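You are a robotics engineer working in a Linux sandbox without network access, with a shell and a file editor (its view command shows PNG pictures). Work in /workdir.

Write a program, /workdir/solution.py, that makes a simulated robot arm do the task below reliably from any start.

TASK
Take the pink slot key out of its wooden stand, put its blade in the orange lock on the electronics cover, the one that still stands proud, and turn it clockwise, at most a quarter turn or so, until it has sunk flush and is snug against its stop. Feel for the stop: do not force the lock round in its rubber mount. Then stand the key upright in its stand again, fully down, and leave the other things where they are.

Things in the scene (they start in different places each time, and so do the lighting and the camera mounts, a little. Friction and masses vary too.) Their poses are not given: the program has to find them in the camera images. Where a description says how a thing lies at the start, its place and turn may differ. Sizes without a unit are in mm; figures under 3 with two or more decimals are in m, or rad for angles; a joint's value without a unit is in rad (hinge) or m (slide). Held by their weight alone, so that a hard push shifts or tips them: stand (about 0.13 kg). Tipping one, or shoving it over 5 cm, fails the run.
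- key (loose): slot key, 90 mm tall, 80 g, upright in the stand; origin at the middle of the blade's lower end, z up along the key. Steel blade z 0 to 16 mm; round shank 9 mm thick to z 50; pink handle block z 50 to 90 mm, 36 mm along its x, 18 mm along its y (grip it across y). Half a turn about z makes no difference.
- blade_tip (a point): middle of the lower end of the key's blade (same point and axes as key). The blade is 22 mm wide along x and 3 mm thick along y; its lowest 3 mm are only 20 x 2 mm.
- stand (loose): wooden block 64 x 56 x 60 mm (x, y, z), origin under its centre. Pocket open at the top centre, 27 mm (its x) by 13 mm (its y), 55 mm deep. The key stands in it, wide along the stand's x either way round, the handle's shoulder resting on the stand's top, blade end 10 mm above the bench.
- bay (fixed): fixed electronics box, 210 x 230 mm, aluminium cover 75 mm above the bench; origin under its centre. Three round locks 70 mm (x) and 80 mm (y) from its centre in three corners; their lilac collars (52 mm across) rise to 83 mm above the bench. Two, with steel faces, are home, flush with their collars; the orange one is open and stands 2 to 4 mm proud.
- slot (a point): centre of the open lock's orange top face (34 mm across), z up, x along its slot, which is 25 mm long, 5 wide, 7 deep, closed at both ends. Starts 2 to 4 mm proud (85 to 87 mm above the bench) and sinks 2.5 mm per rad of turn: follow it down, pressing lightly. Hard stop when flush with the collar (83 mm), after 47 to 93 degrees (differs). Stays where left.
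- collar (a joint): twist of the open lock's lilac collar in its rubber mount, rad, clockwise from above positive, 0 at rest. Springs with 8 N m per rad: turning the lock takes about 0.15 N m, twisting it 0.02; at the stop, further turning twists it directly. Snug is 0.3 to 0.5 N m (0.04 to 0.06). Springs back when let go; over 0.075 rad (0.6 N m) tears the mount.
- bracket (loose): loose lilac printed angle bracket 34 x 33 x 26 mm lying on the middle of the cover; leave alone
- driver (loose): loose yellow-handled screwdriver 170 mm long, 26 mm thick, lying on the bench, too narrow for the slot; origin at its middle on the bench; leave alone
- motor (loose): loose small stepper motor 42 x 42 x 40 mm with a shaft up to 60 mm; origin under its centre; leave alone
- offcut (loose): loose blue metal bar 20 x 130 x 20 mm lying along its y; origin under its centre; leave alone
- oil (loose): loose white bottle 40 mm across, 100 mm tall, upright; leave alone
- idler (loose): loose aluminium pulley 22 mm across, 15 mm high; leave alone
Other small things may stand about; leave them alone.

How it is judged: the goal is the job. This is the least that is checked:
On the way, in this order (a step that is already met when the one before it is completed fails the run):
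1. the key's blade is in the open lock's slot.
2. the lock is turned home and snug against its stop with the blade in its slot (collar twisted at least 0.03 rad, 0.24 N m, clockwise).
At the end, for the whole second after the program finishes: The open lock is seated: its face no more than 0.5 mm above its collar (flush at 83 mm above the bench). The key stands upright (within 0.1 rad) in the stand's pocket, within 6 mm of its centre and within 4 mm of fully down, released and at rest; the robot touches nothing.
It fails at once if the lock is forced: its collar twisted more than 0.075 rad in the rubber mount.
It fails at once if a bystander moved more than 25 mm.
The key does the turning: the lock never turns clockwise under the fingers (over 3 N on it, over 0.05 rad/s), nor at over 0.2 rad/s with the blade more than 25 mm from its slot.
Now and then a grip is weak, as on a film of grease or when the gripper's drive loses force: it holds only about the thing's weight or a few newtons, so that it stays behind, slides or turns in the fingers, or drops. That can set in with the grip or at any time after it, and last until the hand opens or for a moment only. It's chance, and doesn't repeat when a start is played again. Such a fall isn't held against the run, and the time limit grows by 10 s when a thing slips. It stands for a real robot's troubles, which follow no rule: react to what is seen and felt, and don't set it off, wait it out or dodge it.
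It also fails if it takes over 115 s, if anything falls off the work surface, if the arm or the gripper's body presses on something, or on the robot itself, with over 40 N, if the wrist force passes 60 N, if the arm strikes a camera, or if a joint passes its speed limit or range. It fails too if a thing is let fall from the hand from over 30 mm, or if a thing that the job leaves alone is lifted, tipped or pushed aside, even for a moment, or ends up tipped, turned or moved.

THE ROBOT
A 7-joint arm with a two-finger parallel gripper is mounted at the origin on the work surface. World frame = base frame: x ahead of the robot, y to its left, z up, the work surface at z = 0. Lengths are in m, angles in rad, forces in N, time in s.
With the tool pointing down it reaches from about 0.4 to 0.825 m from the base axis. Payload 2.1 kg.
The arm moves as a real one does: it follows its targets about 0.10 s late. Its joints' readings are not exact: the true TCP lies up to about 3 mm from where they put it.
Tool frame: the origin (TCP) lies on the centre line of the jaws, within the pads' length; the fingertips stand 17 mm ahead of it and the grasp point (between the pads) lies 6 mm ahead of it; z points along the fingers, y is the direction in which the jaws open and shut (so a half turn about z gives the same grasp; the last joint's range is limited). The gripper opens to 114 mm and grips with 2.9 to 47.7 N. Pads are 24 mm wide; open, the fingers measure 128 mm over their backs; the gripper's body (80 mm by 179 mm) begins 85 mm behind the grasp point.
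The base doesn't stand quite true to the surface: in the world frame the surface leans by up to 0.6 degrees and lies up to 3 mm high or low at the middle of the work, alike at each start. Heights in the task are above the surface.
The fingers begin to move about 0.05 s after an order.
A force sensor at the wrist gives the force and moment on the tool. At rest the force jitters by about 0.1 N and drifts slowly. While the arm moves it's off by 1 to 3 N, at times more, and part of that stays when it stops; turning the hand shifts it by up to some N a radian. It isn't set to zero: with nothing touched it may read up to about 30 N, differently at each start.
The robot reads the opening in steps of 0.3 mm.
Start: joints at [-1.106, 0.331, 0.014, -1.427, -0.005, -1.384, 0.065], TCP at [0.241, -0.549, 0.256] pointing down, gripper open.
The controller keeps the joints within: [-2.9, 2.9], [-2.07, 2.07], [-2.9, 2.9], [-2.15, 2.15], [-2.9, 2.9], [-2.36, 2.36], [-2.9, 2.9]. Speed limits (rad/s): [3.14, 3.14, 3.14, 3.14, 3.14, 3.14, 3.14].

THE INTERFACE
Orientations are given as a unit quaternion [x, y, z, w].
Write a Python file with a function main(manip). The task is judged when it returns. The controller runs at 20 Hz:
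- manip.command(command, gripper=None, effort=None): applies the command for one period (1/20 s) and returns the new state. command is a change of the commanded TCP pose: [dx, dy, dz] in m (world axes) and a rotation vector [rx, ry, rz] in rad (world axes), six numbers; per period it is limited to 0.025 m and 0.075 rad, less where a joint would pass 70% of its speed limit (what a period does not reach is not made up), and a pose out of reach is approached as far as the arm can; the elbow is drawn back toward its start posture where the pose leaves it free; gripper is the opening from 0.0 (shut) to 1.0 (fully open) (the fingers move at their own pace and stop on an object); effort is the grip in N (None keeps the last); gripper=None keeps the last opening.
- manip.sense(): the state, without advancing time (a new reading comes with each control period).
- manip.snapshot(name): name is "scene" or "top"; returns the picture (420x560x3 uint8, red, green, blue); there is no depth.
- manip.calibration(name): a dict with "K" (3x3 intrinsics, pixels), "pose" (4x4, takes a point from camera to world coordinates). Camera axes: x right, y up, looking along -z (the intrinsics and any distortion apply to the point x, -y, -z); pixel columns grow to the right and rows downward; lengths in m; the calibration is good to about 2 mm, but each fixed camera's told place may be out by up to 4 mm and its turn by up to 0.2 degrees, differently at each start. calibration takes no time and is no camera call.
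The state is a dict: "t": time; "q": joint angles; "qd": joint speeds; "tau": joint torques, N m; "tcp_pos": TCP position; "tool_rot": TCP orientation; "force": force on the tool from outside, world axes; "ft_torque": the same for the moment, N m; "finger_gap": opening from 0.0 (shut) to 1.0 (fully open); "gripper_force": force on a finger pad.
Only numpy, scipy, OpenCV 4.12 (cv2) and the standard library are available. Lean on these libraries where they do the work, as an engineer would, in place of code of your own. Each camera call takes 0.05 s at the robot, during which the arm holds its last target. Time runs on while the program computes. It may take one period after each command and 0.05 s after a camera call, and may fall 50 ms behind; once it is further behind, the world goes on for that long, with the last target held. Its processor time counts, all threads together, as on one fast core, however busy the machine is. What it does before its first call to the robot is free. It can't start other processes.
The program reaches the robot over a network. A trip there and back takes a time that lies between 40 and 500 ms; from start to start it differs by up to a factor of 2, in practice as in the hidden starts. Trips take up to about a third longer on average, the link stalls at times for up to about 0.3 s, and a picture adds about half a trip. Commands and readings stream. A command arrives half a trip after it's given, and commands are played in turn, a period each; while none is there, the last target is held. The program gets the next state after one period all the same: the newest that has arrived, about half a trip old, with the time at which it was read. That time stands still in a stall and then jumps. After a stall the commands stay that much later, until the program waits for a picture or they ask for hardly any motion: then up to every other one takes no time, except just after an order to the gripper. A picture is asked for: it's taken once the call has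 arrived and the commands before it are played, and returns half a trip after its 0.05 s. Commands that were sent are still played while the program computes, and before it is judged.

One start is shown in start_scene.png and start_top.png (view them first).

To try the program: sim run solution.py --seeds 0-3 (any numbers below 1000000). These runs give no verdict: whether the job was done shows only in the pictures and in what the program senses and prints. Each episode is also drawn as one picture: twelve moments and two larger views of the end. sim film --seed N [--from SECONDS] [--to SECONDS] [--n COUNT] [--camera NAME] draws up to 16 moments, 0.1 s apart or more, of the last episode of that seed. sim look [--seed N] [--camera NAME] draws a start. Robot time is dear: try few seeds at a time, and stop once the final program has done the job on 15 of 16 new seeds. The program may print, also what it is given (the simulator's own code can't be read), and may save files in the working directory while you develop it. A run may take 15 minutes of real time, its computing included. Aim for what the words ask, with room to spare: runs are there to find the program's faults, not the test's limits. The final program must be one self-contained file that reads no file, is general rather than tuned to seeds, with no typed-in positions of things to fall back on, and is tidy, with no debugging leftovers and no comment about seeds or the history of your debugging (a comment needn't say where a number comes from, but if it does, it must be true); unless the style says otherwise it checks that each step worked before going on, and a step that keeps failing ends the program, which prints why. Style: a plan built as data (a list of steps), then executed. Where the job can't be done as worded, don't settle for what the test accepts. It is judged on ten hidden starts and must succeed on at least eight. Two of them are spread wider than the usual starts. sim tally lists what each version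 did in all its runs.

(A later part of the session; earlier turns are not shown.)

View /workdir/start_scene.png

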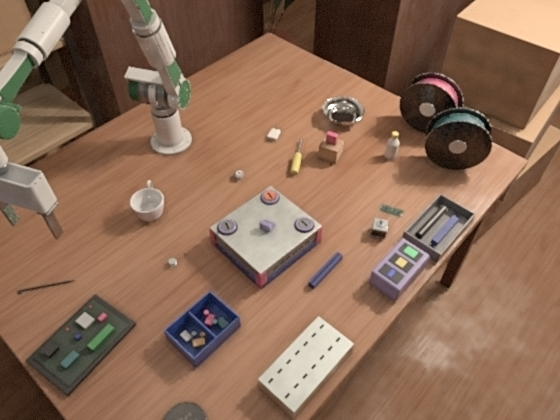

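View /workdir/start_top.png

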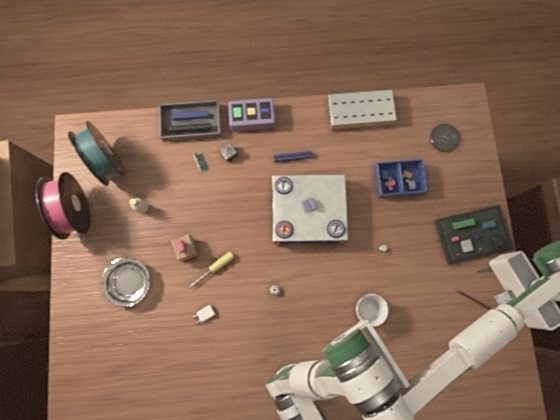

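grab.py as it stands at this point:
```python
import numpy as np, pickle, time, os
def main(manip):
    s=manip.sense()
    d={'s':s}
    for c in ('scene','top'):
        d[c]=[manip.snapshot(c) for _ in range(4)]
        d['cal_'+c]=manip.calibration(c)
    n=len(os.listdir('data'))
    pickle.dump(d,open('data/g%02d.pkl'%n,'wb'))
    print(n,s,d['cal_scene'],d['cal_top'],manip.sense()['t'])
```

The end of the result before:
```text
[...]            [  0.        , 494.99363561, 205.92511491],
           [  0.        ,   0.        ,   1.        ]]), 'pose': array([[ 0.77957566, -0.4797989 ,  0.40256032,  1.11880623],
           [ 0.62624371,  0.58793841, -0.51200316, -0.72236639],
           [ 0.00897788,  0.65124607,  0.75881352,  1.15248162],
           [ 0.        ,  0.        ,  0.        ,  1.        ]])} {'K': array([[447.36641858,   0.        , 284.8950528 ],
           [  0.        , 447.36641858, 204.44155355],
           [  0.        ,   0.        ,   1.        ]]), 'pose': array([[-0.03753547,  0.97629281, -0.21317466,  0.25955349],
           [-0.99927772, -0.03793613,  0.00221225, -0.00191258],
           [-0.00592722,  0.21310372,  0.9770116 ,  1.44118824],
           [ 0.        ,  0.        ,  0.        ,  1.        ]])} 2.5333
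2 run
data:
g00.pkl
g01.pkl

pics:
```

```bash
cd /workdir; sed -i "s/^    n=len.*/    n='%d'%(abs(d['cal_top']['pose'][0,3])*1e6)/; s/g%02d.pkl/g%s.pkl/; s/^    print.*/    print(n,manip.sense()['t'])/" grab.py; rm data/*; sed -i 's/range(4)/range(3)/' grab.py; sim run grab.py --seeds 0-11 | grep -v peaks; ls data pics; sim look --seed 2; sim look --seed 2 --camera foo; python3 -c "import cv2,scipy,matplotlib"
```

```text
seed 0: ran (3.48 s)
  printed:
    274709 2.0833
seed 1: ran (3.3 s)
  printed:
    259553 1.9167
seed 2: ran (4.1 s)
  printed:
    269212 2.6667
seed 3: ran (4.43 s)
  printed:
    282467 2.9583
seed 4: ran (4.28 s)
  printed:
    260176 2.8167
seed 5: ran (4.6 s)
  printed:
    268515 3.1333
seed 6: ran (3.53 s)
  printed:
    296560 2.125
seed 7: ran (4.73 s)
  printed:
    256942 3.275
seed 8: ran (3.98 s)
  printed:
    290543 2.5417
seed 9: ran (4.03 s)
  printed:
    267594 2.5917
seed 10: ran (3.86 s)
  printed:
    295115 2.45
seed 11: ran (4.14 s)
  printed:
    266513 2.6667
12 run
data:
g256942.pkl
g259553.pkl
g260176.pkl
g266513.pkl
g267594.pkl
g268515.pkl
g269212.pkl
g274709.pkl
g282467.pkl
g290543.pkl
g295115.pkl
g296560.pkl

pics:
picture: /workdir/pics/look_1.png
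refused: cameras: scene, top
Traceback (most recent call last):
  File "<string>", line 1, in <module>
    import cv2,scipy,matplotlib
ModuleNotFoundError: No module named 'matplotlib'
```

```bash
cd /workdir; i=0; for n in 274709 259553 269212 282467 260176 268515 296560 256942 290543 267594 295115 266513; do mv data/g$n.pkl data/s$i.pkl; i=$((i+1)); done
cat > v1.py <<'E'
import pickle,cv2,numpy as np
D=[pickle.load(open(f'data/s{i}.pkl','rb')) for i in range(12)]
for c in('top','scene'):
    im=np.vstack([np.hstack([D[r*3+k][c][0] for k in range(3)]) for r in range(4)])
    cv2.imwrite(f'pics/all_{c}.png',im[...,::-1])
    a=np.array(D[0][c]).astype(float); print(a.std(0,ddof=1).mean(), a.mean((1,2)))
E
python3 v1.py
```

View /workdir/pics/all_top.png

View /workdir/pics/all_scene.png

```text
1.6560904693557617 [[150.94654337 115.66500425  94.7147534 ]
 [150.94305697 115.65639031  94.70809099]
 [150.94419643 115.66204507  94.70914541]]
1.4591696164138392 [[132.95631803 102.30200255  82.86158163]
 [132.95034014 102.29198129  82.8556335 ]
 [132.95407313 102.29708333  82.85940901]]
```

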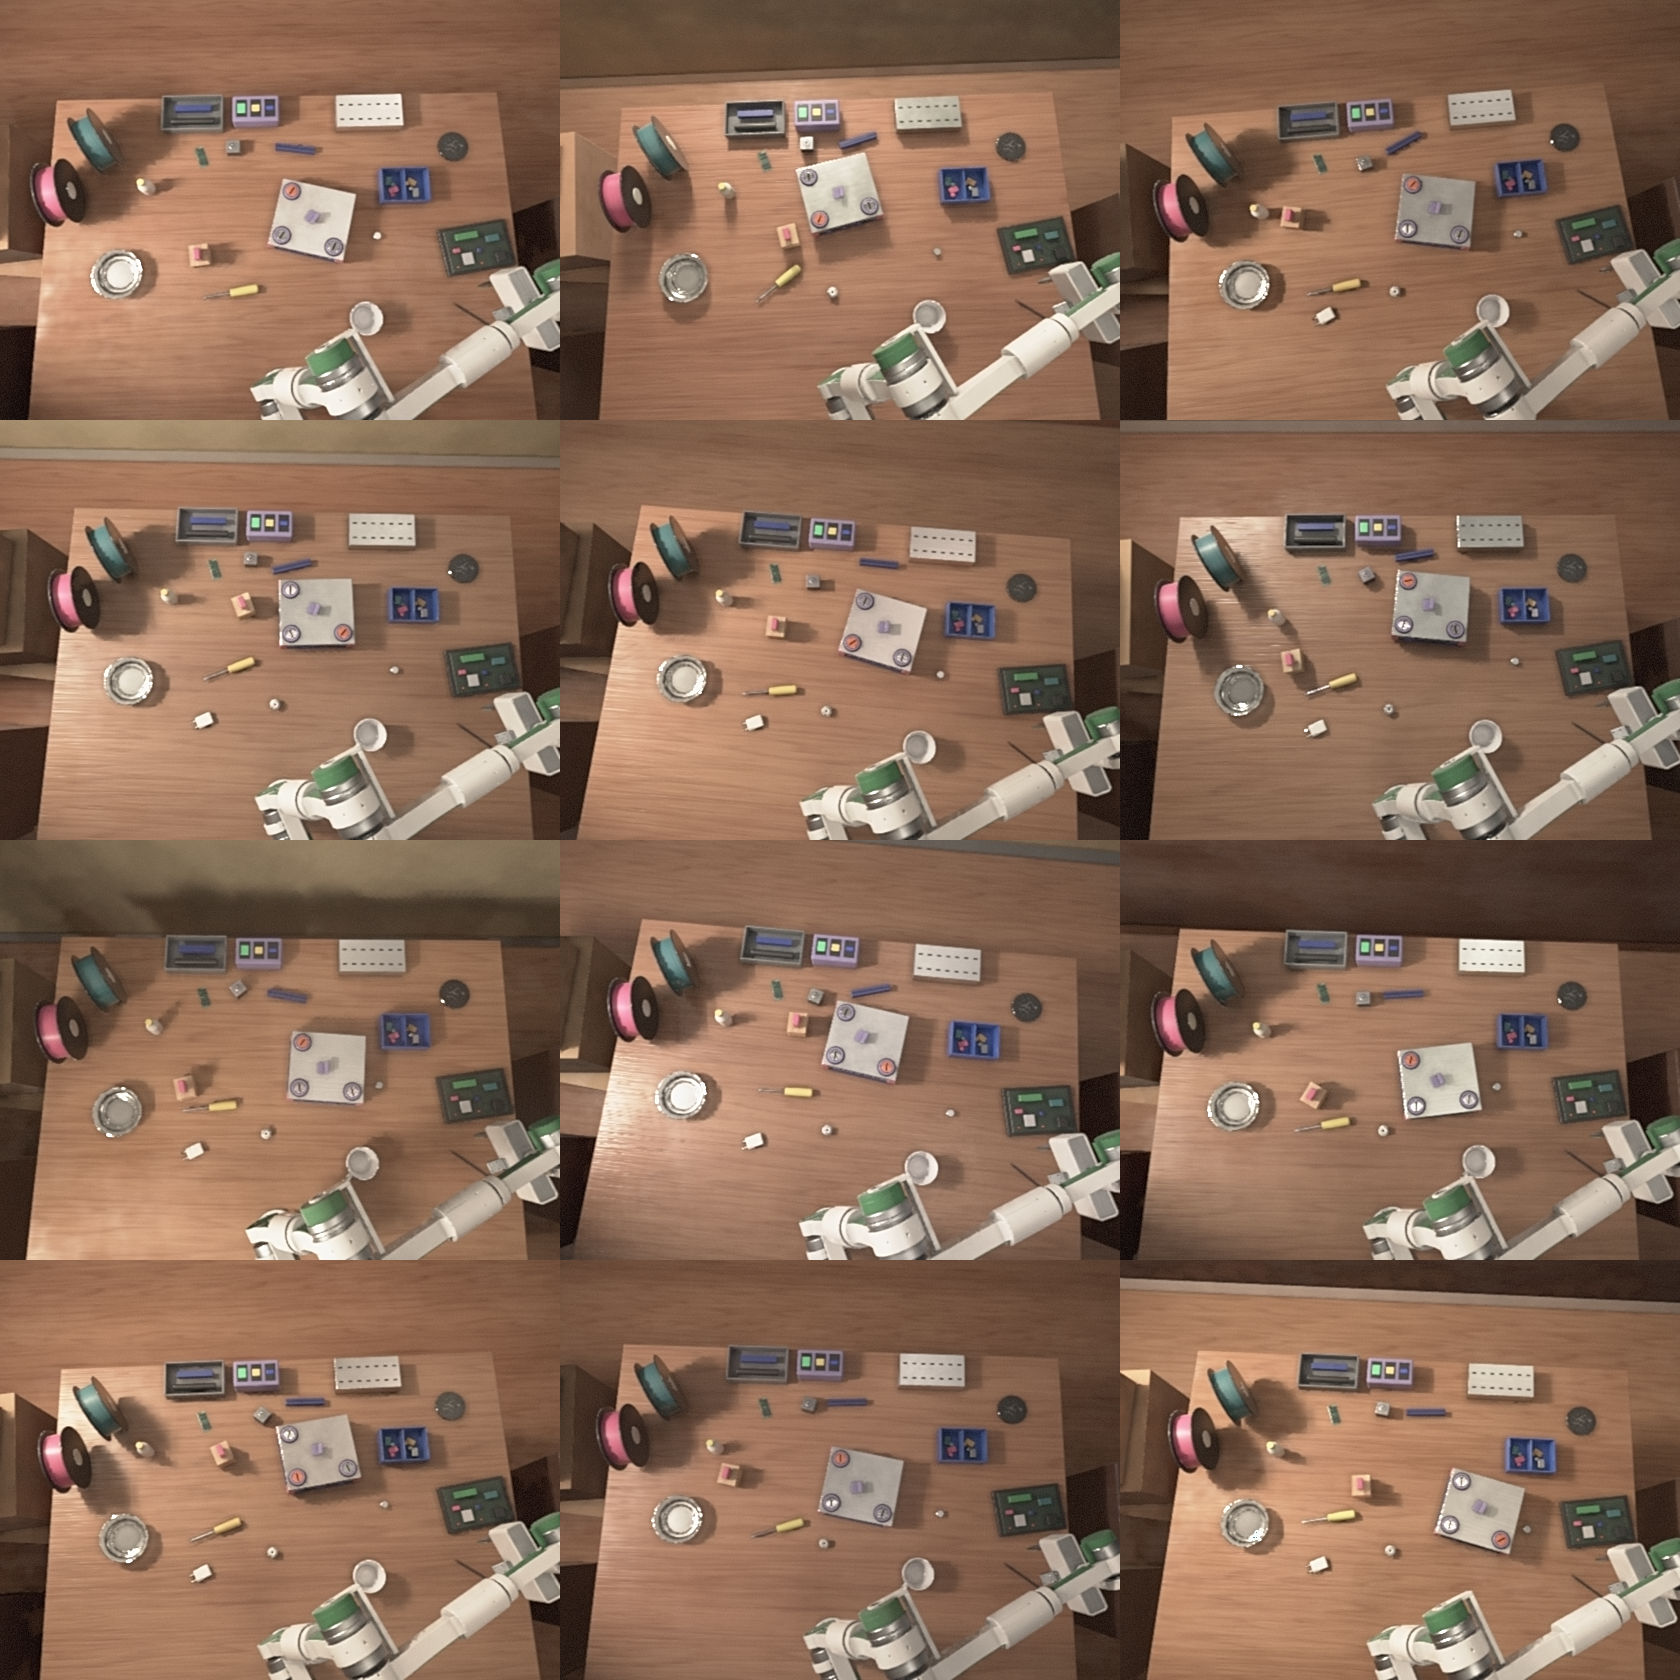

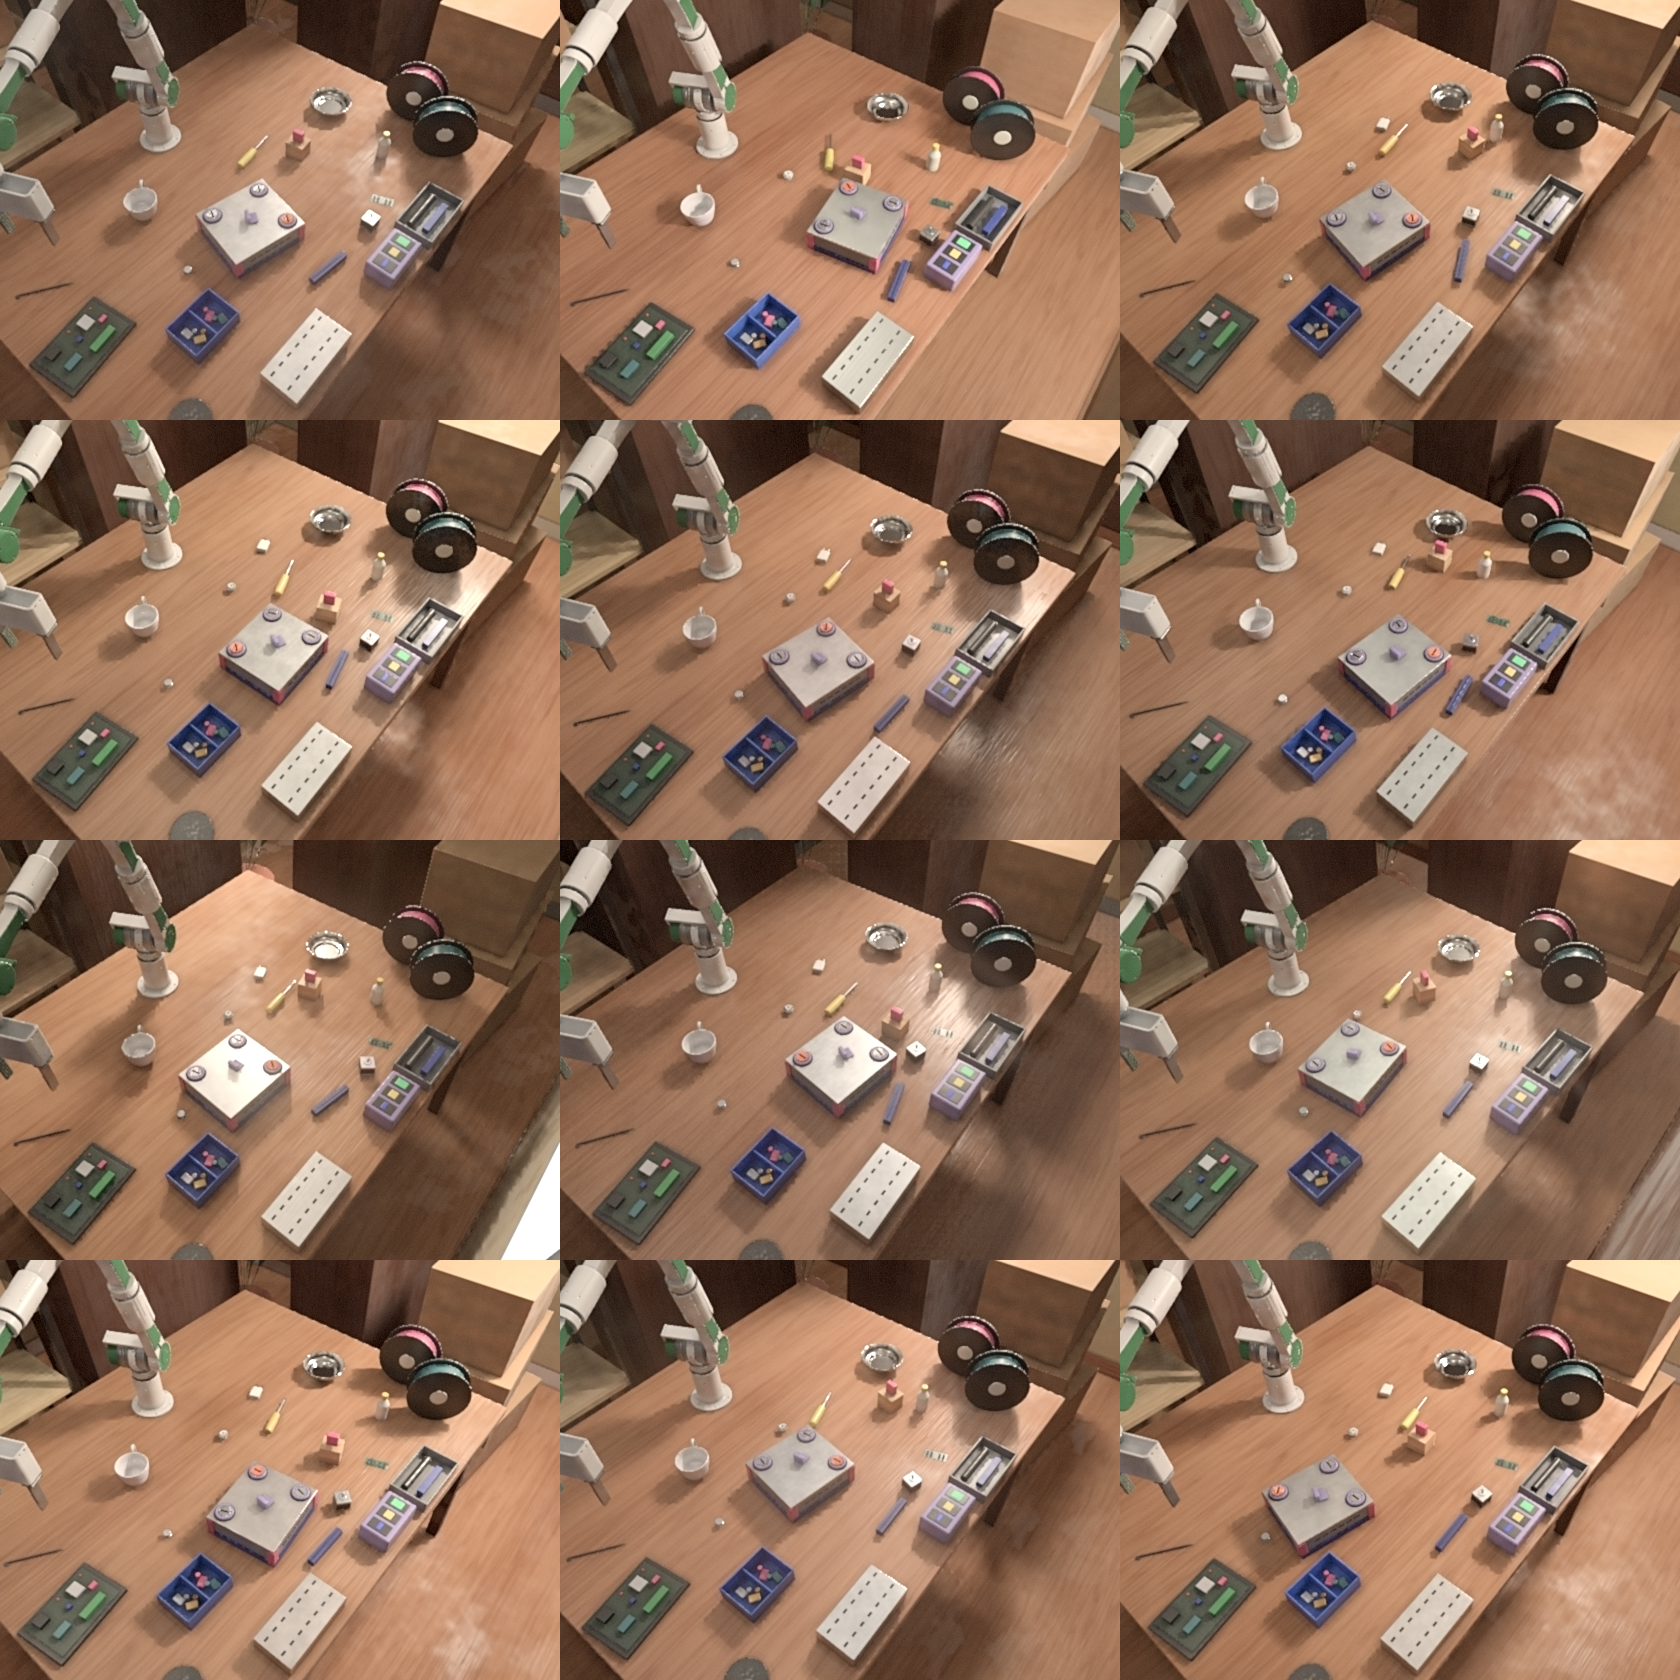

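```bash
cd /workdir; cat > v2.py <<'E'
import pickle,cv2,numpy as np
D=[pickle.load(open(f'data/s{i}.pkl','rb')) for i in range(12)]
# hand-picked pixel positions in the top mosaic, for inspection only
key=[(198,252),(786,234),(1290,214),(242,603),(775,623),(1290,657),(183,1084),(797,1021),(1312,1093),(221,1451),(728,1472),(1360,1483)]
lock=[(291,190),(820,219),(1412,184),(343,633),(854,641),(1408,581),(302,1042),(886,1067),(1410,1060),(297,1477),(841,1459),(1501,1540)]
def proj(c,p):
    q=(p-c['pose'][:3,3])@c['pose'][:3,:3]*[1,-1,-1]; q=q@c['K'].T; return q[:2]/q[2]
def back(c,uv,z):
    d=c['pose'][:3,:3]@(np.linalg.inv(c['K'])@[*uv,1]*[1,-1,-1]); o=c['pose'][:3,3]; return o+d*(z-o[2])/d[2]
for nm,L,z,w in(('key',key,.08,20),('lock',lock,.086,12)):
    T=[]
    for i,d in enumerate(D):
        p=back(d['cal_top'],(L[i][0]%560,L[i][1]%420),z); print(nm,i,p.round(3))
        for c in('top','scene'):
            u,v=proj(d['cal_'+c],p).round().astype(int)
            im=np.mean(d[c],0).astype(np.uint8)[v-w:v+w,u-w:u+w]
            T.append(cv2.resize(im,(240,240),interpolation=cv2.INTER_NEAREST))
            if i==0: print(im[w-3:w+3,w-5:w+5].reshape(6,-1))
    cv2.imwrite(f'pics/{nm}.png',np.vstack([np.hstack(T[r*6:r*6+6]) for r in range(4)])[...,::-1])
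E
python3 v2.py
```

View /workdir/pics/key.png

View /workdir/pics/lock.png

```text
key 0 [0.418 0.245 0.08 ]
[[233 173 160 219 150 144 216 140 140 219 139 142 215 137 138 190 118 116
  166 102  94 157 103  90 148 102  83 146 105  82]
 [243 180 170 230 157 156 225 145 150 226 142 150 222 139 147 200 124 127
  167 100  98 140  84  76 121  74  59 117  77  58]
 [244 181 172 232 159 159 227 144 152 227 140 152 226 140 151 202 122 130
  168  99 100 137  79  74 116  69  58 118  78  62]
 [246 183 174 235 161 162 228 145 154 231 143 156 228 140 153 207 125 135
  167  96  99 142  83  80 123  74  65 123  83  69]
 [247 184 176 237 164 165 229 146 155 230 142 155 229 141 154 207 125 135
  168  96 101 141  80  78 125  76  67 124  83  70]
 [251 189 180 242 170 171 233 151 160 231 143 157 231 143 156 209 126 136
  167  94  99 143  81  80 127  77  69 125  83  70]]
[[138  76  73 141  77  76 145  78  79 144  76  77 142  73  74 142  74  73
  143  76  72 152  90  81 180 122 107 214 162 141]
 [132  73  69 135  74  72 138  75  74 142  77  77 141  75  74 141  76  73
  142  79  73 154  94  83 183 128 111 219 169 146]
 [124  70  63 128  71  67 134  74  72 135  74  72 137  74  72 137  75  71
  140  80  72 150  94  81 179 127 108 215 166 143]
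 [119  70  61 123  71  64 126  71  66 131  74  70 134  75  71 134  76  69
  135  78  68 142  88  74 175 125 105 215 169 144]
 [121  77  64 123  75  65 123  73  64 125  73  65 124  70  62 127  73  64
  130  77  64 143  92  75 181 133 111 218 173 147]
 [129  89  73 130  88  74 127  82  69 123  76  64 118  70  57 122  73  59
  136  87  70 161 114  93 191 146 122 215 171 144]]
key 1 [0.471 0.179 0.08 ]
key 2 [0.562 0.341 0.08 ]
key 3 [0.604 0.144 0.08 ]
key 4 [0.546 0.218 0.08 ]
key 5 [0.453 0.335 0.08 ]
key 6 [0.437 0.287 0.08 ]
key 7 [0.614 0.161 0.08 ]
key 8 [0.401 0.252 0.08 ]
key 9 [0.617 0.187 0.08 ]
key 10 [0.504 0.339 0.08 ]
key 11 [0.489 0.139 0.08 ]
lock 0 [ 0.601 -0.038  0.086]
[[179 137 136 194 141 135 207 145 132 216 147 129 220 147 128 219 147 126
  199 129 110 162  96  79 169 109  95 179 126 117]
 [197 148 144 211 151 140 219 149 131 224 149 127 224 147 123 212 136 112
  169  95  72 132  62  40 166  99  81 188 128 115]
 [211 158 152 223 158 144 227 154 133 229 151 126 220 142 115 185 108  82
  141  66  40 155  81  57 193 122 101 201 136 120]
 [216 161 154 230 163 148 232 158 136 229 151 125 204 127  99 153  76  49
  145  69  42 187 112  86 208 134 111 203 135 116]
 [211 157 151 229 164 150 231 158 137 216 140 115 173  96  69 146  69  42
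  179 102  75 213 136 110 211 136 113 204 135 116]
 [202 152 149 221 161 150 223 154 136 185 111  89 143  68  43 169  93  67
  205 128 102 214 137 112 212 138 116 205 137 121]]
[[227 167 146 246 186 163 226 166 143 150  89  66 195 132 108 230 164 140
  232 167 144 227 166 147 210 156 143 194 151 144]
 [229 169 147 251 190 167 231 170 147 154  92  69 178 115  91 220 155 131
  221 156 134 218 157 138 205 152 139 189 146 140]
 [219 160 140 232 171 149 218 157 134 165 104  81 159  97  74 206 143 121
  223 160 140 213 155 139 193 142 133 177 136 133]
 [205 149 133 211 153 134 209 150 130 178 119  99 153  93  74 194 135 117
  213 156 140 197 145 134 176 131 125 172 136 136]
 [181 132 122 192 141 128 202 149 135 189 136 121 181 128 114 189 137 125
  181 132 123 166 122 117 167 130 129 179 149 152]
 [173 134 130 160 118 112 165 121 114 167 122 115 168 124 118 168 126 121
  161 122 119 163 129 129 174 144 147 169 145 149]]
lock 1 [0.512 0.073 0.086]
lock 2 [ 0.623 -0.044  0.086]
lock 3 [ 0.515 -0.171  0.086]
lock 4 [ 0.508 -0.033  0.086]
lock 5 [ 0.687 -0.026  0.086]
lock 6 [ 0.57  -0.073  0.086]
lock 7 [ 0.496 -0.125  0.086]
lock 8 [ 0.508 -0.04   0.086]
lock 9 [ 0.523 -0.048  0.086]
lock 10 [ 0.553 -0.009  0.086]
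lock 11 [ 0.336 -0.298  0.086]
```

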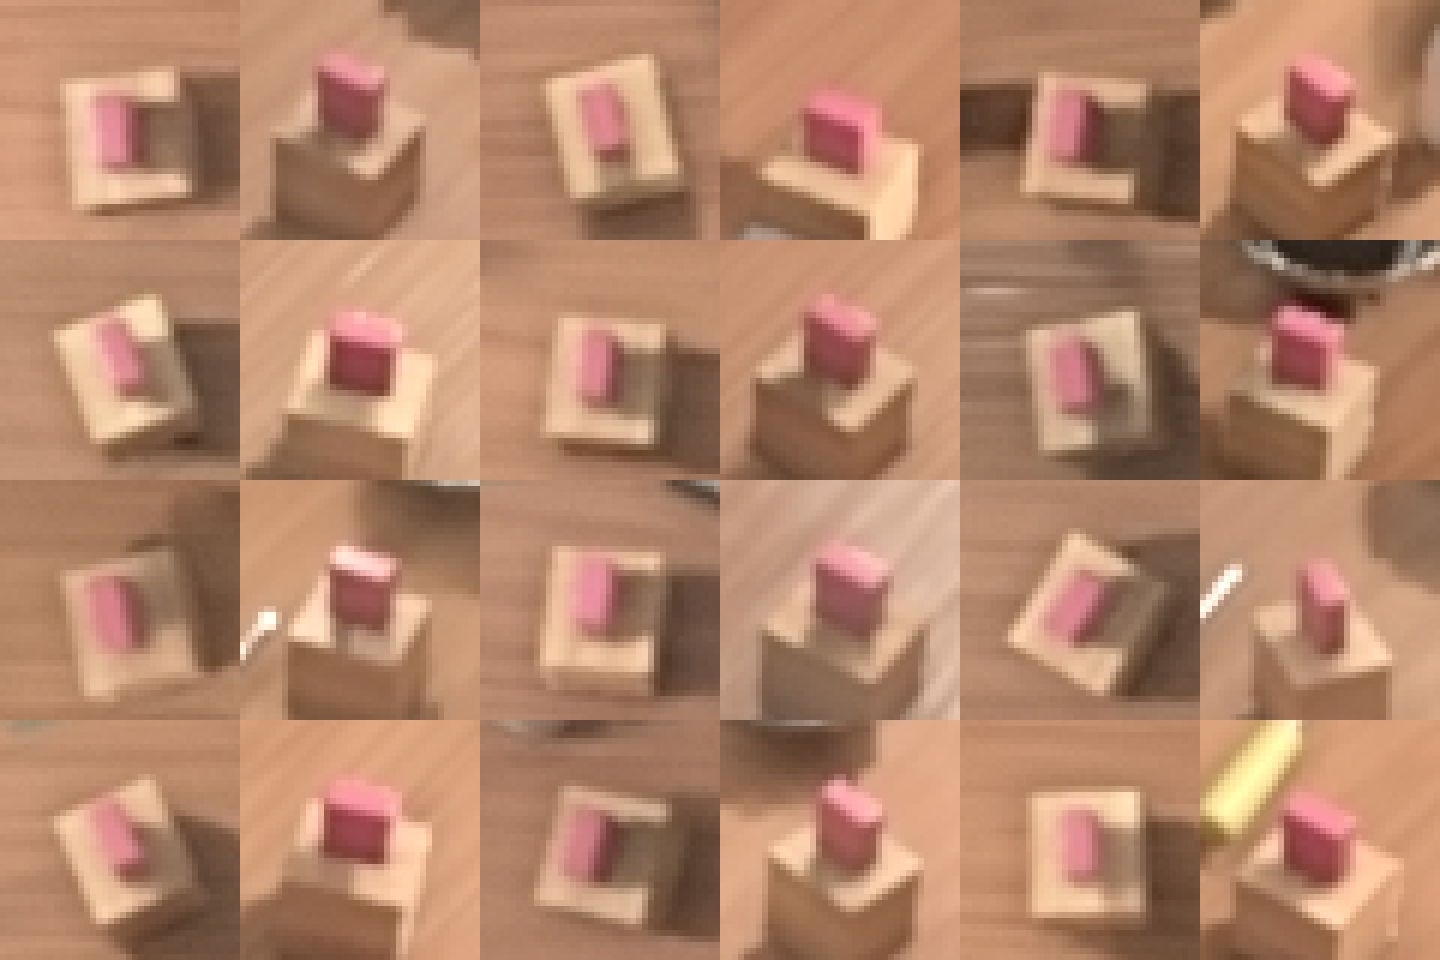

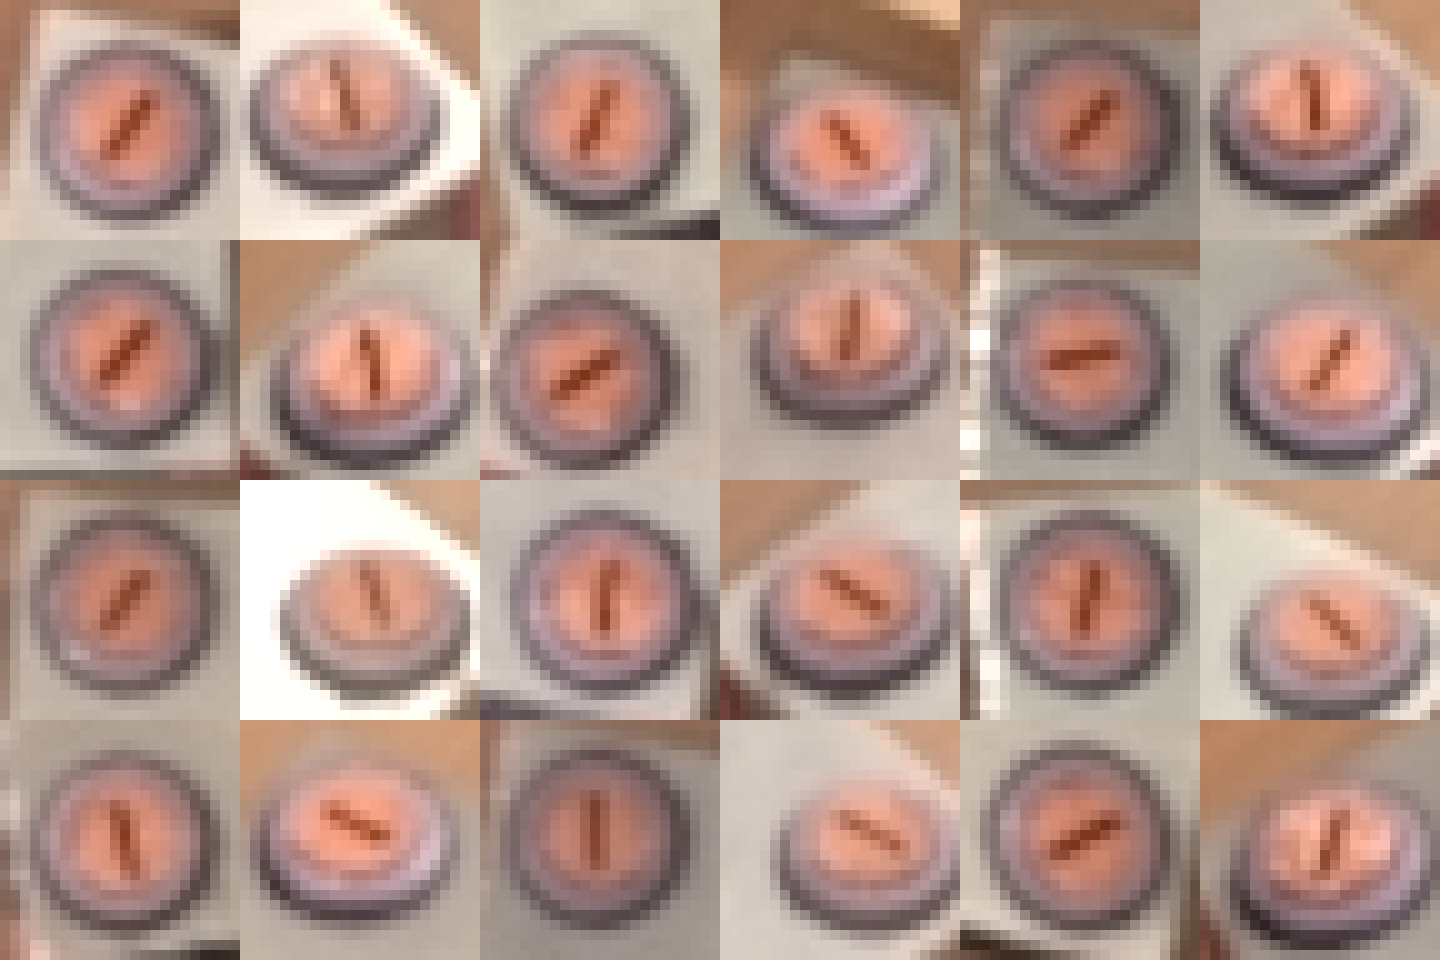

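```bash
cd /workdir; cat > vis.py <<'E'
import itertools
import cv2
import numpy as np
from scipy.optimize import least_squares
from scipy.spatial.transform import Rotation
from scipy.special import ndtr

cv2.setNumThreads(1)
HANDLE = np.array([0.036, 0.018, 0.040])
HANDLE_Z = 0.080
FACE_Z = 0.086
CORNERS = np.array(list(itertools.product((-0.5, 0.5), repeat=3)))
UP = np.array([0.0, 0.0, 1.0])

def yaw_matrix(yaw):
    return Rotation.from_rotvec(UP * yaw).as_matrix()

class View:
    def __init__(self, image, calibration):
        self.rgb = np.asarray(image, np.float32)
        self.K = np.asarray(calibration["K"])
        pose = np.asarray(calibration["pose"])
        self.origin, self.axes = pose[:3, 3], pose[:3, :3] * [1, -1, -1]
        r, g, b = np.moveaxis(self.rgb, 2, 0)
        total = r + g + b + 30
        self.pink = (r + b - 2 * g) / total
        self.warm = (r - b) / total
        self.red = (r - g) / total
        self.blue = (b - g) / total

    def project(self, points):
        p = (points - self.origin) @ self.axes @ self.K.T
        return p[..., :2] / p[..., 2:]

    def on_plane(self, pixels, z):
        rays = np.insert(pixels, 2, 1.0, axis=-1) @ np.linalg.inv(self.K).T @ self.axes.T
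        return self.origin + rays * ((z - self.origin[2]) / rays[..., 2:])
E
cat > v3.py <<'E'
import pickle
from vis import *
D=[pickle.load(open(f'data/s{i}.pkl','rb')) for i in range(12)]
rows=[]
for i in (0,6,7):
  for c in ('top','scene'):
    v=View(np.mean(D[i][c],0),D[i]['cal_'+c])
    rows.append(np.hstack([np.clip(v.pink*1200,0,255),np.clip(v.red*1000,0,255),np.clip(v.blue*1200+128,0,255)])[60:330].astype(np.uint8))
cv2.imwrite('pics/f.png',np.vstack(rows))
E
python3 v3.py
```

View /workdir/pics/f.png

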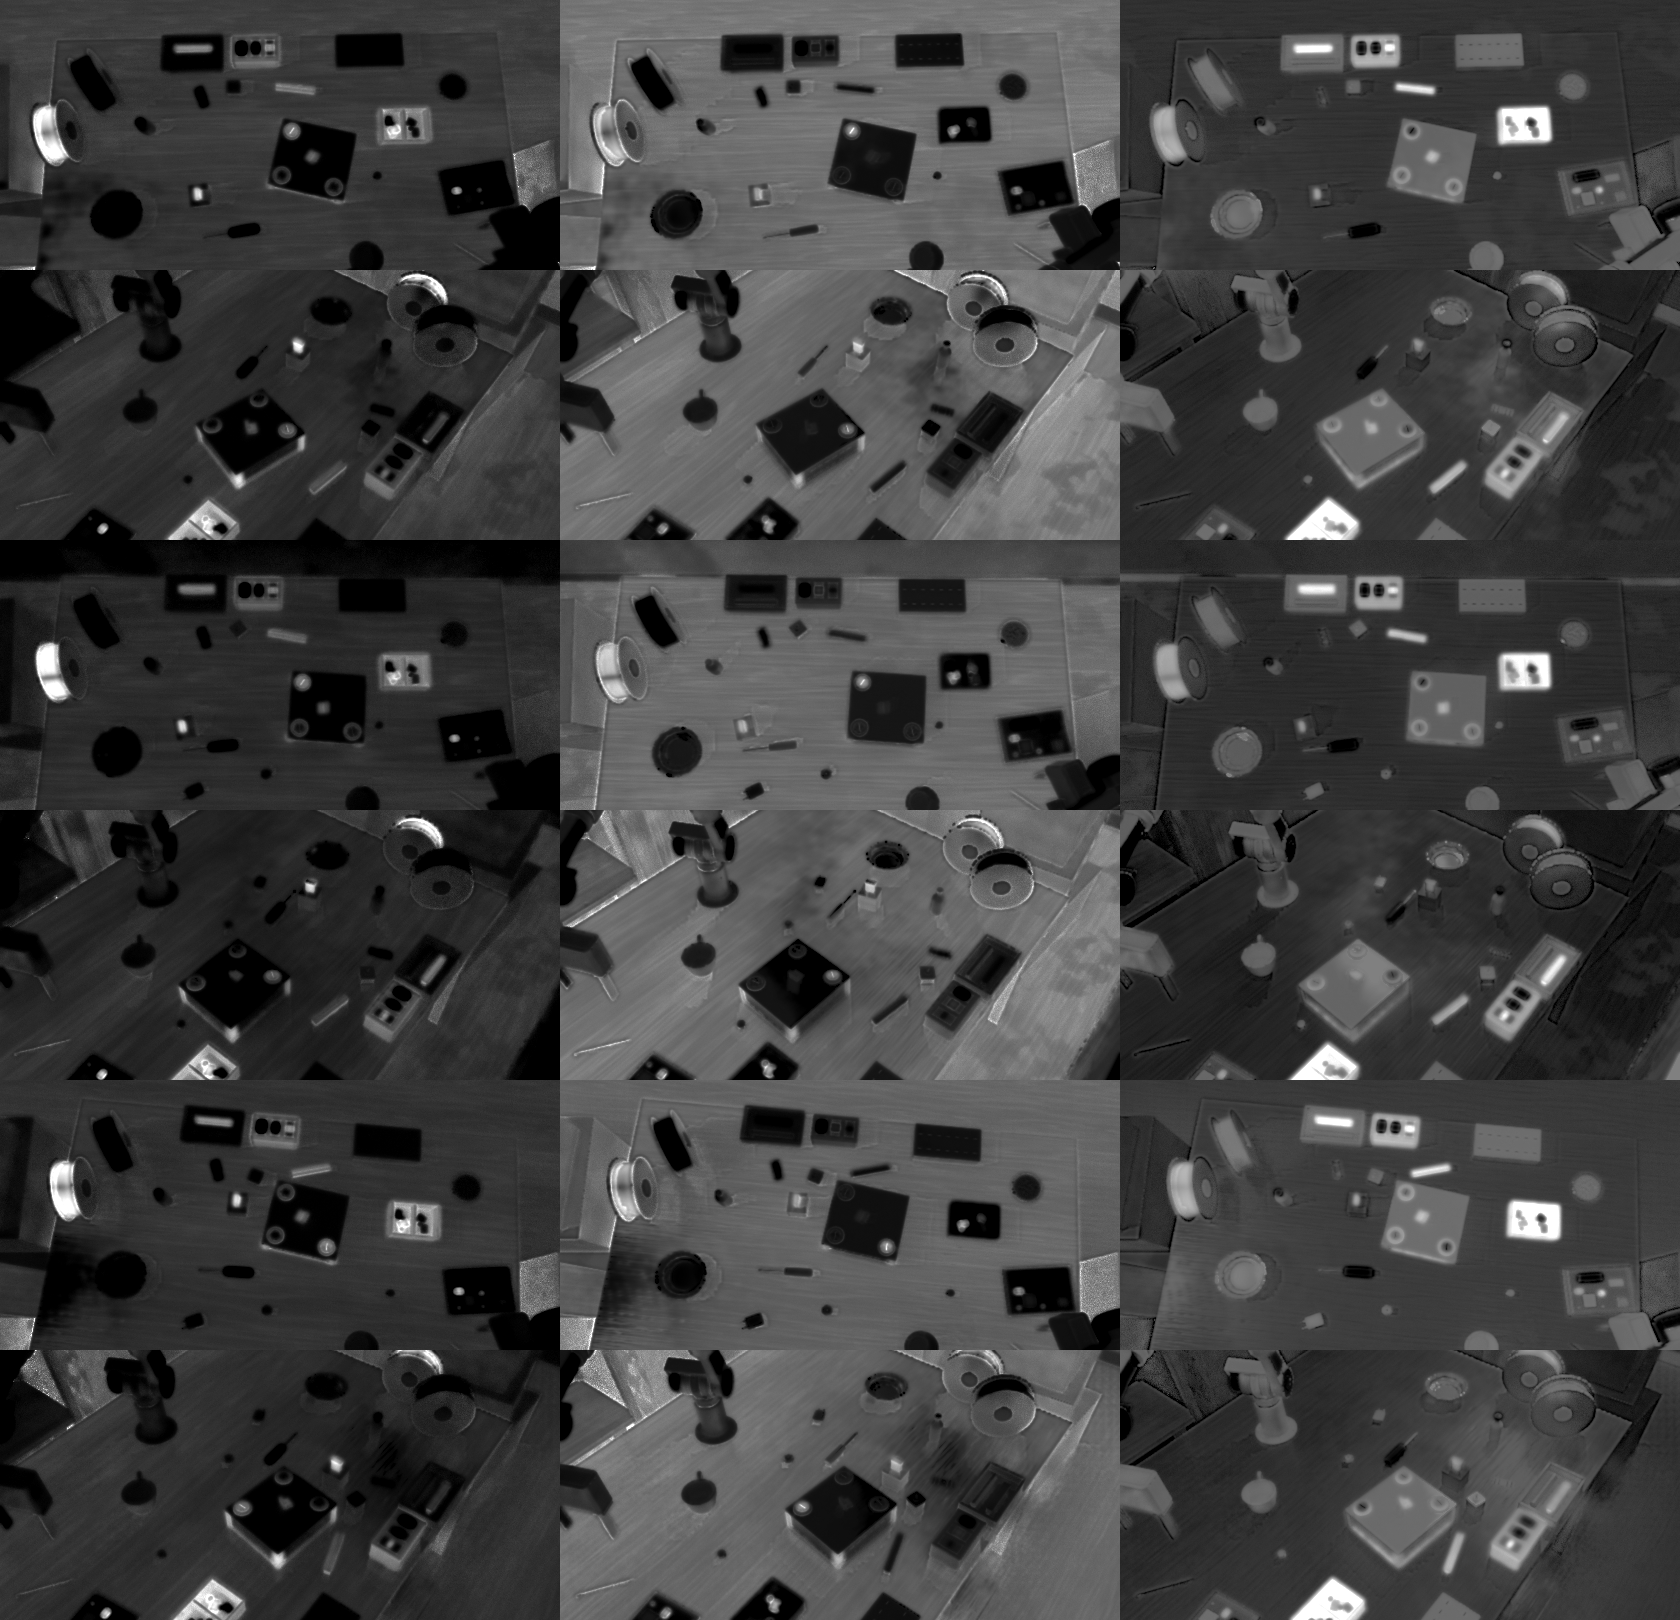

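```bash
cd /workdir; cat > vis.py <<'E'
import itertools
import cv2
import numpy as np
from scipy.optimize import least_squares
from scipy.spatial.transform import Rotation
from scipy.special import ndtr

cv2.setNumThreads(1)
HANDLE = np.array([0.036, 0.018, 0.040])
HANDLE_Z = 0.080
FACE_Z = 0.086
UP = np.array([0.0, 0.0, 1.0])
MAP_STEP = 0.003
MAP_XY = np.stack(np.meshgrid(np.arange(0.15, 0.9, MAP_STEP), np.arange(-0.6, 0.6, MAP_STEP), indexing="ij"), -1)

def yaw_matrix(yaw):
    return Rotation.from_rotvec(UP * yaw).as_matrix()

class View:
    def __init__(self, image, calibration):
        self.rgb = np.asarray(image, np.float32)
        self.K = np.asarray(calibration["K"])
        pose = np.asarray(calibration["pose"])
        self.origin, self.axes = pose[:3, 3], pose[:3, :3] * [1, -1, -1]

    def project(self, points):
        p = (points - self.origin) @ self.axes @ self.K.T
        return p[..., :2] / p[..., 2:]

    def on_plane(self, pixels, z):
        rays = np.insert(pixels, 2, 1.0, axis=-1) @ np.linalg.inv(self.K).T @ self.axes.T
        return self.origin + rays * ((z - self.origin[2]) / rays[..., 2:])

    def plan(self, z):
        pixels = self.project(np.insert(MAP_XY, 2, z, axis=-1)).astype(np.float32)
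        rgb = cv2.remap(self.rgb, pixels, None, cv2.INTER_LINEAR)
        return np.moveaxis(rgb / (rgb.sum(-1, keepdims=True) + 30), 2, 0)

    def patch(self, point, radius):
        u, v = np.round(self.project(point)).astype(int)
        dv, du = np.mgrid[-radius:radius + 1, -radius:radius + 1]
        keep = np.hypot(du, dv) <= radius + 0.5
        pixels = np.clip(np.stack([u + du[keep], v + dv[keep]], -1), 0, np.array(self.rgb.shape[1::-1]) - 1)
        return pixels.astype(float), self.rgb[pixels[:, 1], pixels[:, 0]]

def ring_mean(image, inner, outer):
    n = int(outer / MAP_STEP)
    r = np.hypot(*np.mgrid[-n:n + 1, -n:n + 1]) * MAP_STEP
    kernel = ((r >= inner) & (r <= outer)).astype(np.float32)
    return cv2.filter2D(image, -1, kernel / kernel.sum())

def best_spot(scores, z):
    score = np.min(scores, axis=0)
    cell = np.unravel_index(score.argmax(), score.shape)
    s2=score.copy(); s2[np.hypot(*(MAP_XY-MAP_XY[cell]).transpose(2,0,1))<.04]=0
    return np.append(MAP_XY[cell], z), (score[cell],s2.max())

def unexplained(shapes, values):
    basis = np.column_stack([np.ones(len(values)), *shapes])
    return (values - basis @ np.linalg.lstsq(basis, values, rcond=1e-4)[0]).ravel()

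def box_faces(view, pixels, centre, rot, size, blur):
    faces = []
    for axis in range(3):
        n, a, b = (rot[:, (axis + k) % 3] * size[(axis + k) % 3] / 2 for k in range(3))
        n = n * np.sign(n @ (view.origin - centre))
        if n @ (view.origin - centre - n) <= 0:
            faces.append(np.zeros(len(pixels))); continue
        mid, pa, pb = view.project(centre + n + np.array([0 * a, a, b]))
        to_face = np.linalg.inv(np.column_stack([pa - mid, pb - mid]))
        local = (pixels - mid) @ to_face.T
        soft = blur * np.linalg.norm(to_face, axis=1)
        faces.append((ndtr((local + 1) / soft) - ndtr((local - 1) / soft)).prod(1))
    return faces

def triangulate(views, points, z):
    rows, values = [UP], [z]
    for view, point in zip(views, points):
        ray = (point - view.origin) / np.linalg.norm(point - view.origin)
        across = np.eye(3) - np.outer(ray, ray)
        rows.extend(across); values.extend(across @ point)
    return np.linalg.lstsq(np.array(rows), np.array(values), rcond=None)[0]

def find_key(views):
    scores = []
    for view in views:
        r, g, b = view.plan(HANDLE_Z)
        pink = np.minimum(r + b - 2 * g, r - g)
        scores.append(ring_mean(pink, 0, 0.012) - np.maximum(ring_mean(pink, 0.030, 0.042),0.03))
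    spot, score = best_spot(scores, HANDLE_Z)
    patches = [view.patch(spot, 14) for view in views]
    def misfit(p):
        rot = yaw_matrix(p[0])
        return np.concatenate([unexplained([np.sum(box_faces(view, pixels, spot + np.append(shift, 0), rot, HANDLE, p[5]),0)] if 0 else box_faces(view, pixels, spot + np.append(shift, 0), rot, HANDLE, p[5]), rgb @ [1, -2, 1])
            for view, (pixels, rgb), shift in zip(views, patches, (p[1:3], p[3:5]))])
    start = min(([yaw, 0, 0, 0, 0,1.3] for yaw in np.arange(0, np.pi, 0.2)), key=lambda p: np.sum(misfit(np.array(p)) ** 2))
    fit = least_squares(misfit, start, x_scale=[0.1] + [0.002] * 4+[1], max_nfev=15)
    p=fit.x
    pts=[spot + np.append(s, 0) for s in (p[1:3], p[3:5])]
    return triangulate(views,pts,HANDLE_Z), p[0], dict(score=score,blur=p[5],rms=fit.fun.std(),pts=pts)

def find_slot(views):
    scores = []
    for view in views:
        r, g, b = view.plan(FACE_Z)
        scores.append(np.minimum(ring_mean(r - g, 0, 0.013) - ring_mean(r - g, 0.022, 0.034), ring_mean(r - b, 0, 0.013) - ring_mean(r - b, 0.020, 0.026)))
    spot, score = best_spot(scores, FACE_Z)
    pts=[];yaws=[];ex=[]
    for view in views:
        pixels, rgb = view.patch(spot, 9)
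        xy = view.on_plane(pixels, FACE_Z)[:, :2]
        def disc(p):
            return unexplained([ndtr((0.017 - np.linalg.norm(xy - p[:2], axis=1)) / p[2])], rgb @ [1, 0, -1])
        near=np.linalg.norm(xy-spot[:2],axis=1)<.026
        xy,rgb,pixels=xy[near],rgb[near],pixels[near]
        c=least_squares(disc,[*spot[:2],.003],x_scale=.002).x
        near=np.linalg.norm(xy-c[:2],axis=1)<.0145
        xy,rgb,pixels=xy[near],rgb[near],pixels[near]
        def slot(p):
            faces=box_faces(view,pixels,np.append(p[:2],FACE_Z),yaw_matrix(p[2]),[.025,.005,1e-6],0.65)
            return unexplained([faces[2],*(xy-c[:2]).T*100],rgb@[.3,.59,.11])
        start=min(([*c[:2],yaw] for yaw in np.arange(0,np.pi,.2)),key=lambda p:np.sum(slot(np.array(p))**2))
        f=least_squares(slot,start,x_scale=[.002,.002,.1])
        p=f.x
        pts.append(np.append(p[:2],FACE_Z));yaws.append(p[2]); ex.append((((p[:2]-c[:2])@yaw_matrix(p[2])[:2,:2]*1e3).round(1),f.fun.std().round(1)))
    return triangulate(views,pts,FACE_Z),yaws,dict(score=score,pts=pts,ex=ex)
E
cat > v4.py <<'E'
import pickle,time
from vis import *
np.set_printoptions(suppress=True,precision=1,linewidth=200)
for i in range(12):
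    d=pickle.load(open(f'data/s{i}.pkl','rb'))
    V=[View(np.mean(d[c][:1],0),d['cal_'+c]) for c in('top','scene')]
    t=time.process_time();k,y,e=find_key(V);t1=time.process_time()
    print(i,'key',k*1e3,np.degrees(y).round(1),np.array(e['score'])*1e3,round(e['blur'],2),round(e['rms'],1),(e['pts'][0]-e['pts'][1])*1e3,round(t1-t,2))
    k,y,e=find_slot(V)
    print('   slot',k*1e3,np.degrees(y),np.array(e['score'])*1e3,(e['pts'][0]-e['pts'][1])*1e3,e['ex'],round(time.process_time()-t1,2))
E
OMP_NUM_THREADS=1 python3 v4.py
```

```text
0 key [408.3 247.2  83.4] 8.3 [122.   51.4] 1.89 4.4 [  9.1 -11.1   0. ] 0.1
   slot [595.8 -38.   89. ] [143.2 140.9] [86.1 43.3] [10.5 -4.8  0. ] [(array([0.4, 0.5]), np.float64(3.7)), (array([0.3, 0.1]), np.float64(9.1))] 0.05
1 key [470.  178.   82.2] 12.8 [113.1  79.5] 2.03 7.5 [  2.2 -11.5   0. ] 0.1
   slot [515.1  74.3  84.3] [155.9 154.9] [102.9  58.3] [-3.6  5.8  0. ] [(array([0.5, 0.2]), np.float64(5.1)), (array([-0.7,  0.4]), np.float64(3.8))] 0.05
2 key [556.6 345.7  81.8] 174.8 [143.2  72.5] 2.22 4.8 [ 2.5 -8.6  0. ] 0.1
   slot [620.1 -44.2  89.1] [133.7 135.6] [102.   40.5] [ 9.2 -6.3  0. ] [(array([0.2, 0.3]), np.float64(3.5)), (array([ 0.5, -0. ]), np.float64(9.2))] 0.05
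3 key [603.8 145.8  81.1] 24.8 [102.6  65.6] 1.77 7.2 [ 0.3 -6.1  0. ] 0.09
   slot [ 517.7 -169.6   87. ] [140.8 141.8] [98.6 41.9] [ 2.1 -3.5  0. ] [(array([0. , 0.6]), np.float64(4.2)), (array([ 0.1, -0.2]), np.float64(10.3))] 0.06
4 key [541.  219.9  81.8] 183.8 [123.4  64.2] 2.18 5.3 [  0.7 -11.3   0. ] 0.1
   slot [503.1 -24.6  87.9] [128.5 125.1] [76.2 33.4] [ 4.1 -6.1  0. ] [(array([-0.3,  0.2]), np.float64(5.2)), (array([ 0.1, -0.3]), np.float64(7.3))] 0.05
5 key [443.6 336.   80.9] 16.7 [128.   67.9] 2.06 6.2 [ 0.9 -4.9  0. ] 0.1
   slot [689.1 -25.4  86.6] [100.  101.4] [99.6 41.4] [ 1.9 -1.2  0. ] [(array([-0.2,  0.2]), np.float64(5.5)), (array([ 0.5, -0.2]), np.float64(7.2))] 0.05
6 key [431.1 291.7  81.4] 19.5 [130.1  45. ] 1.99 3.6 [ -1.9 -12.    0. ] 0.08
   slot [570.6 -70.6  86.9] [143.9 144.1] [99.7 28.1] [ 0.6 -4.4  0. ] [(array([1.4, 0.4]), np.float64(4.7)), (array([ 3.5, -0.3]), np.float64(5.1))] 0.06
7 key [615.2 165.4  80.8] 1.6 [122.1  68.5] 2.14 4.3 [-1.5 -7.   0. ] 0.1
   slot [ 495.9 -123.5   87.3] [-1.4 -2.9] [101.3  31.9] [ 1.9 -5.1  0. ] [(array([-1.7,  0.4]), np.float64(7.9)), (array([0.5, 0.4]), np.float64(3.5))] 0.05
8 key [398.9 251.1  77.9] 142.3 [116.1  55. ] 2.15 4.2 [-7.3  4.4  0. ] 0.1
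   slot [511.2 -40.8  84.8] [168.5 167.4] [96.8 29.8] [-5.7  0.5  0. ] [(array([ 0.8, -0.1]), np.float64(6.2)), (array([ 0.2, -0. ]), np.float64(4.3))] 0.05
9 key [613.4 188.9  83.2] 22.6 [111.4  76.6] 1.86 5.1 [ 8.7 -8.7  0. ] 0.1
   slot [520.7 -46.7  88.5] [10.7  6.7] [98.2 37.5] [ 7.6 -5.2  0. ] [(array([-1.7,  0.1]), np.float64(5.4)), (array([0.9, 0.2]), np.float64(7.0))] 0.05
10 key [502.4 346.8  80.8] 177.0 [130.5  60.1] 2.48 5.4 [ -4.9 -12.2   0. ] 0.1
   slot [557.3  -4.   87. ] [2.5 3.4] [90.5 33.4] [ 0.5 -5.5  0. ] [(array([0.4, 0.5]), np.float64(4.2)), (array([-1.4,  0.5]), np.float64(5.7))] 0.05
11 key [485.4 140.   79.6] 12.7 [113.7  70.5] 2.03 11.0 [-4.2 -3.2  0. ] 0.1
   slot [ 338.  -297.1   86.4] [120.5 126.2] [82.5 43.5] [ 1.2 -0.7  0. ] [(array([-0. ,  0.2]), np.float64(5.4)), (array([ 0.8, -1. ]), np.float64(10.6))] 0.05
```

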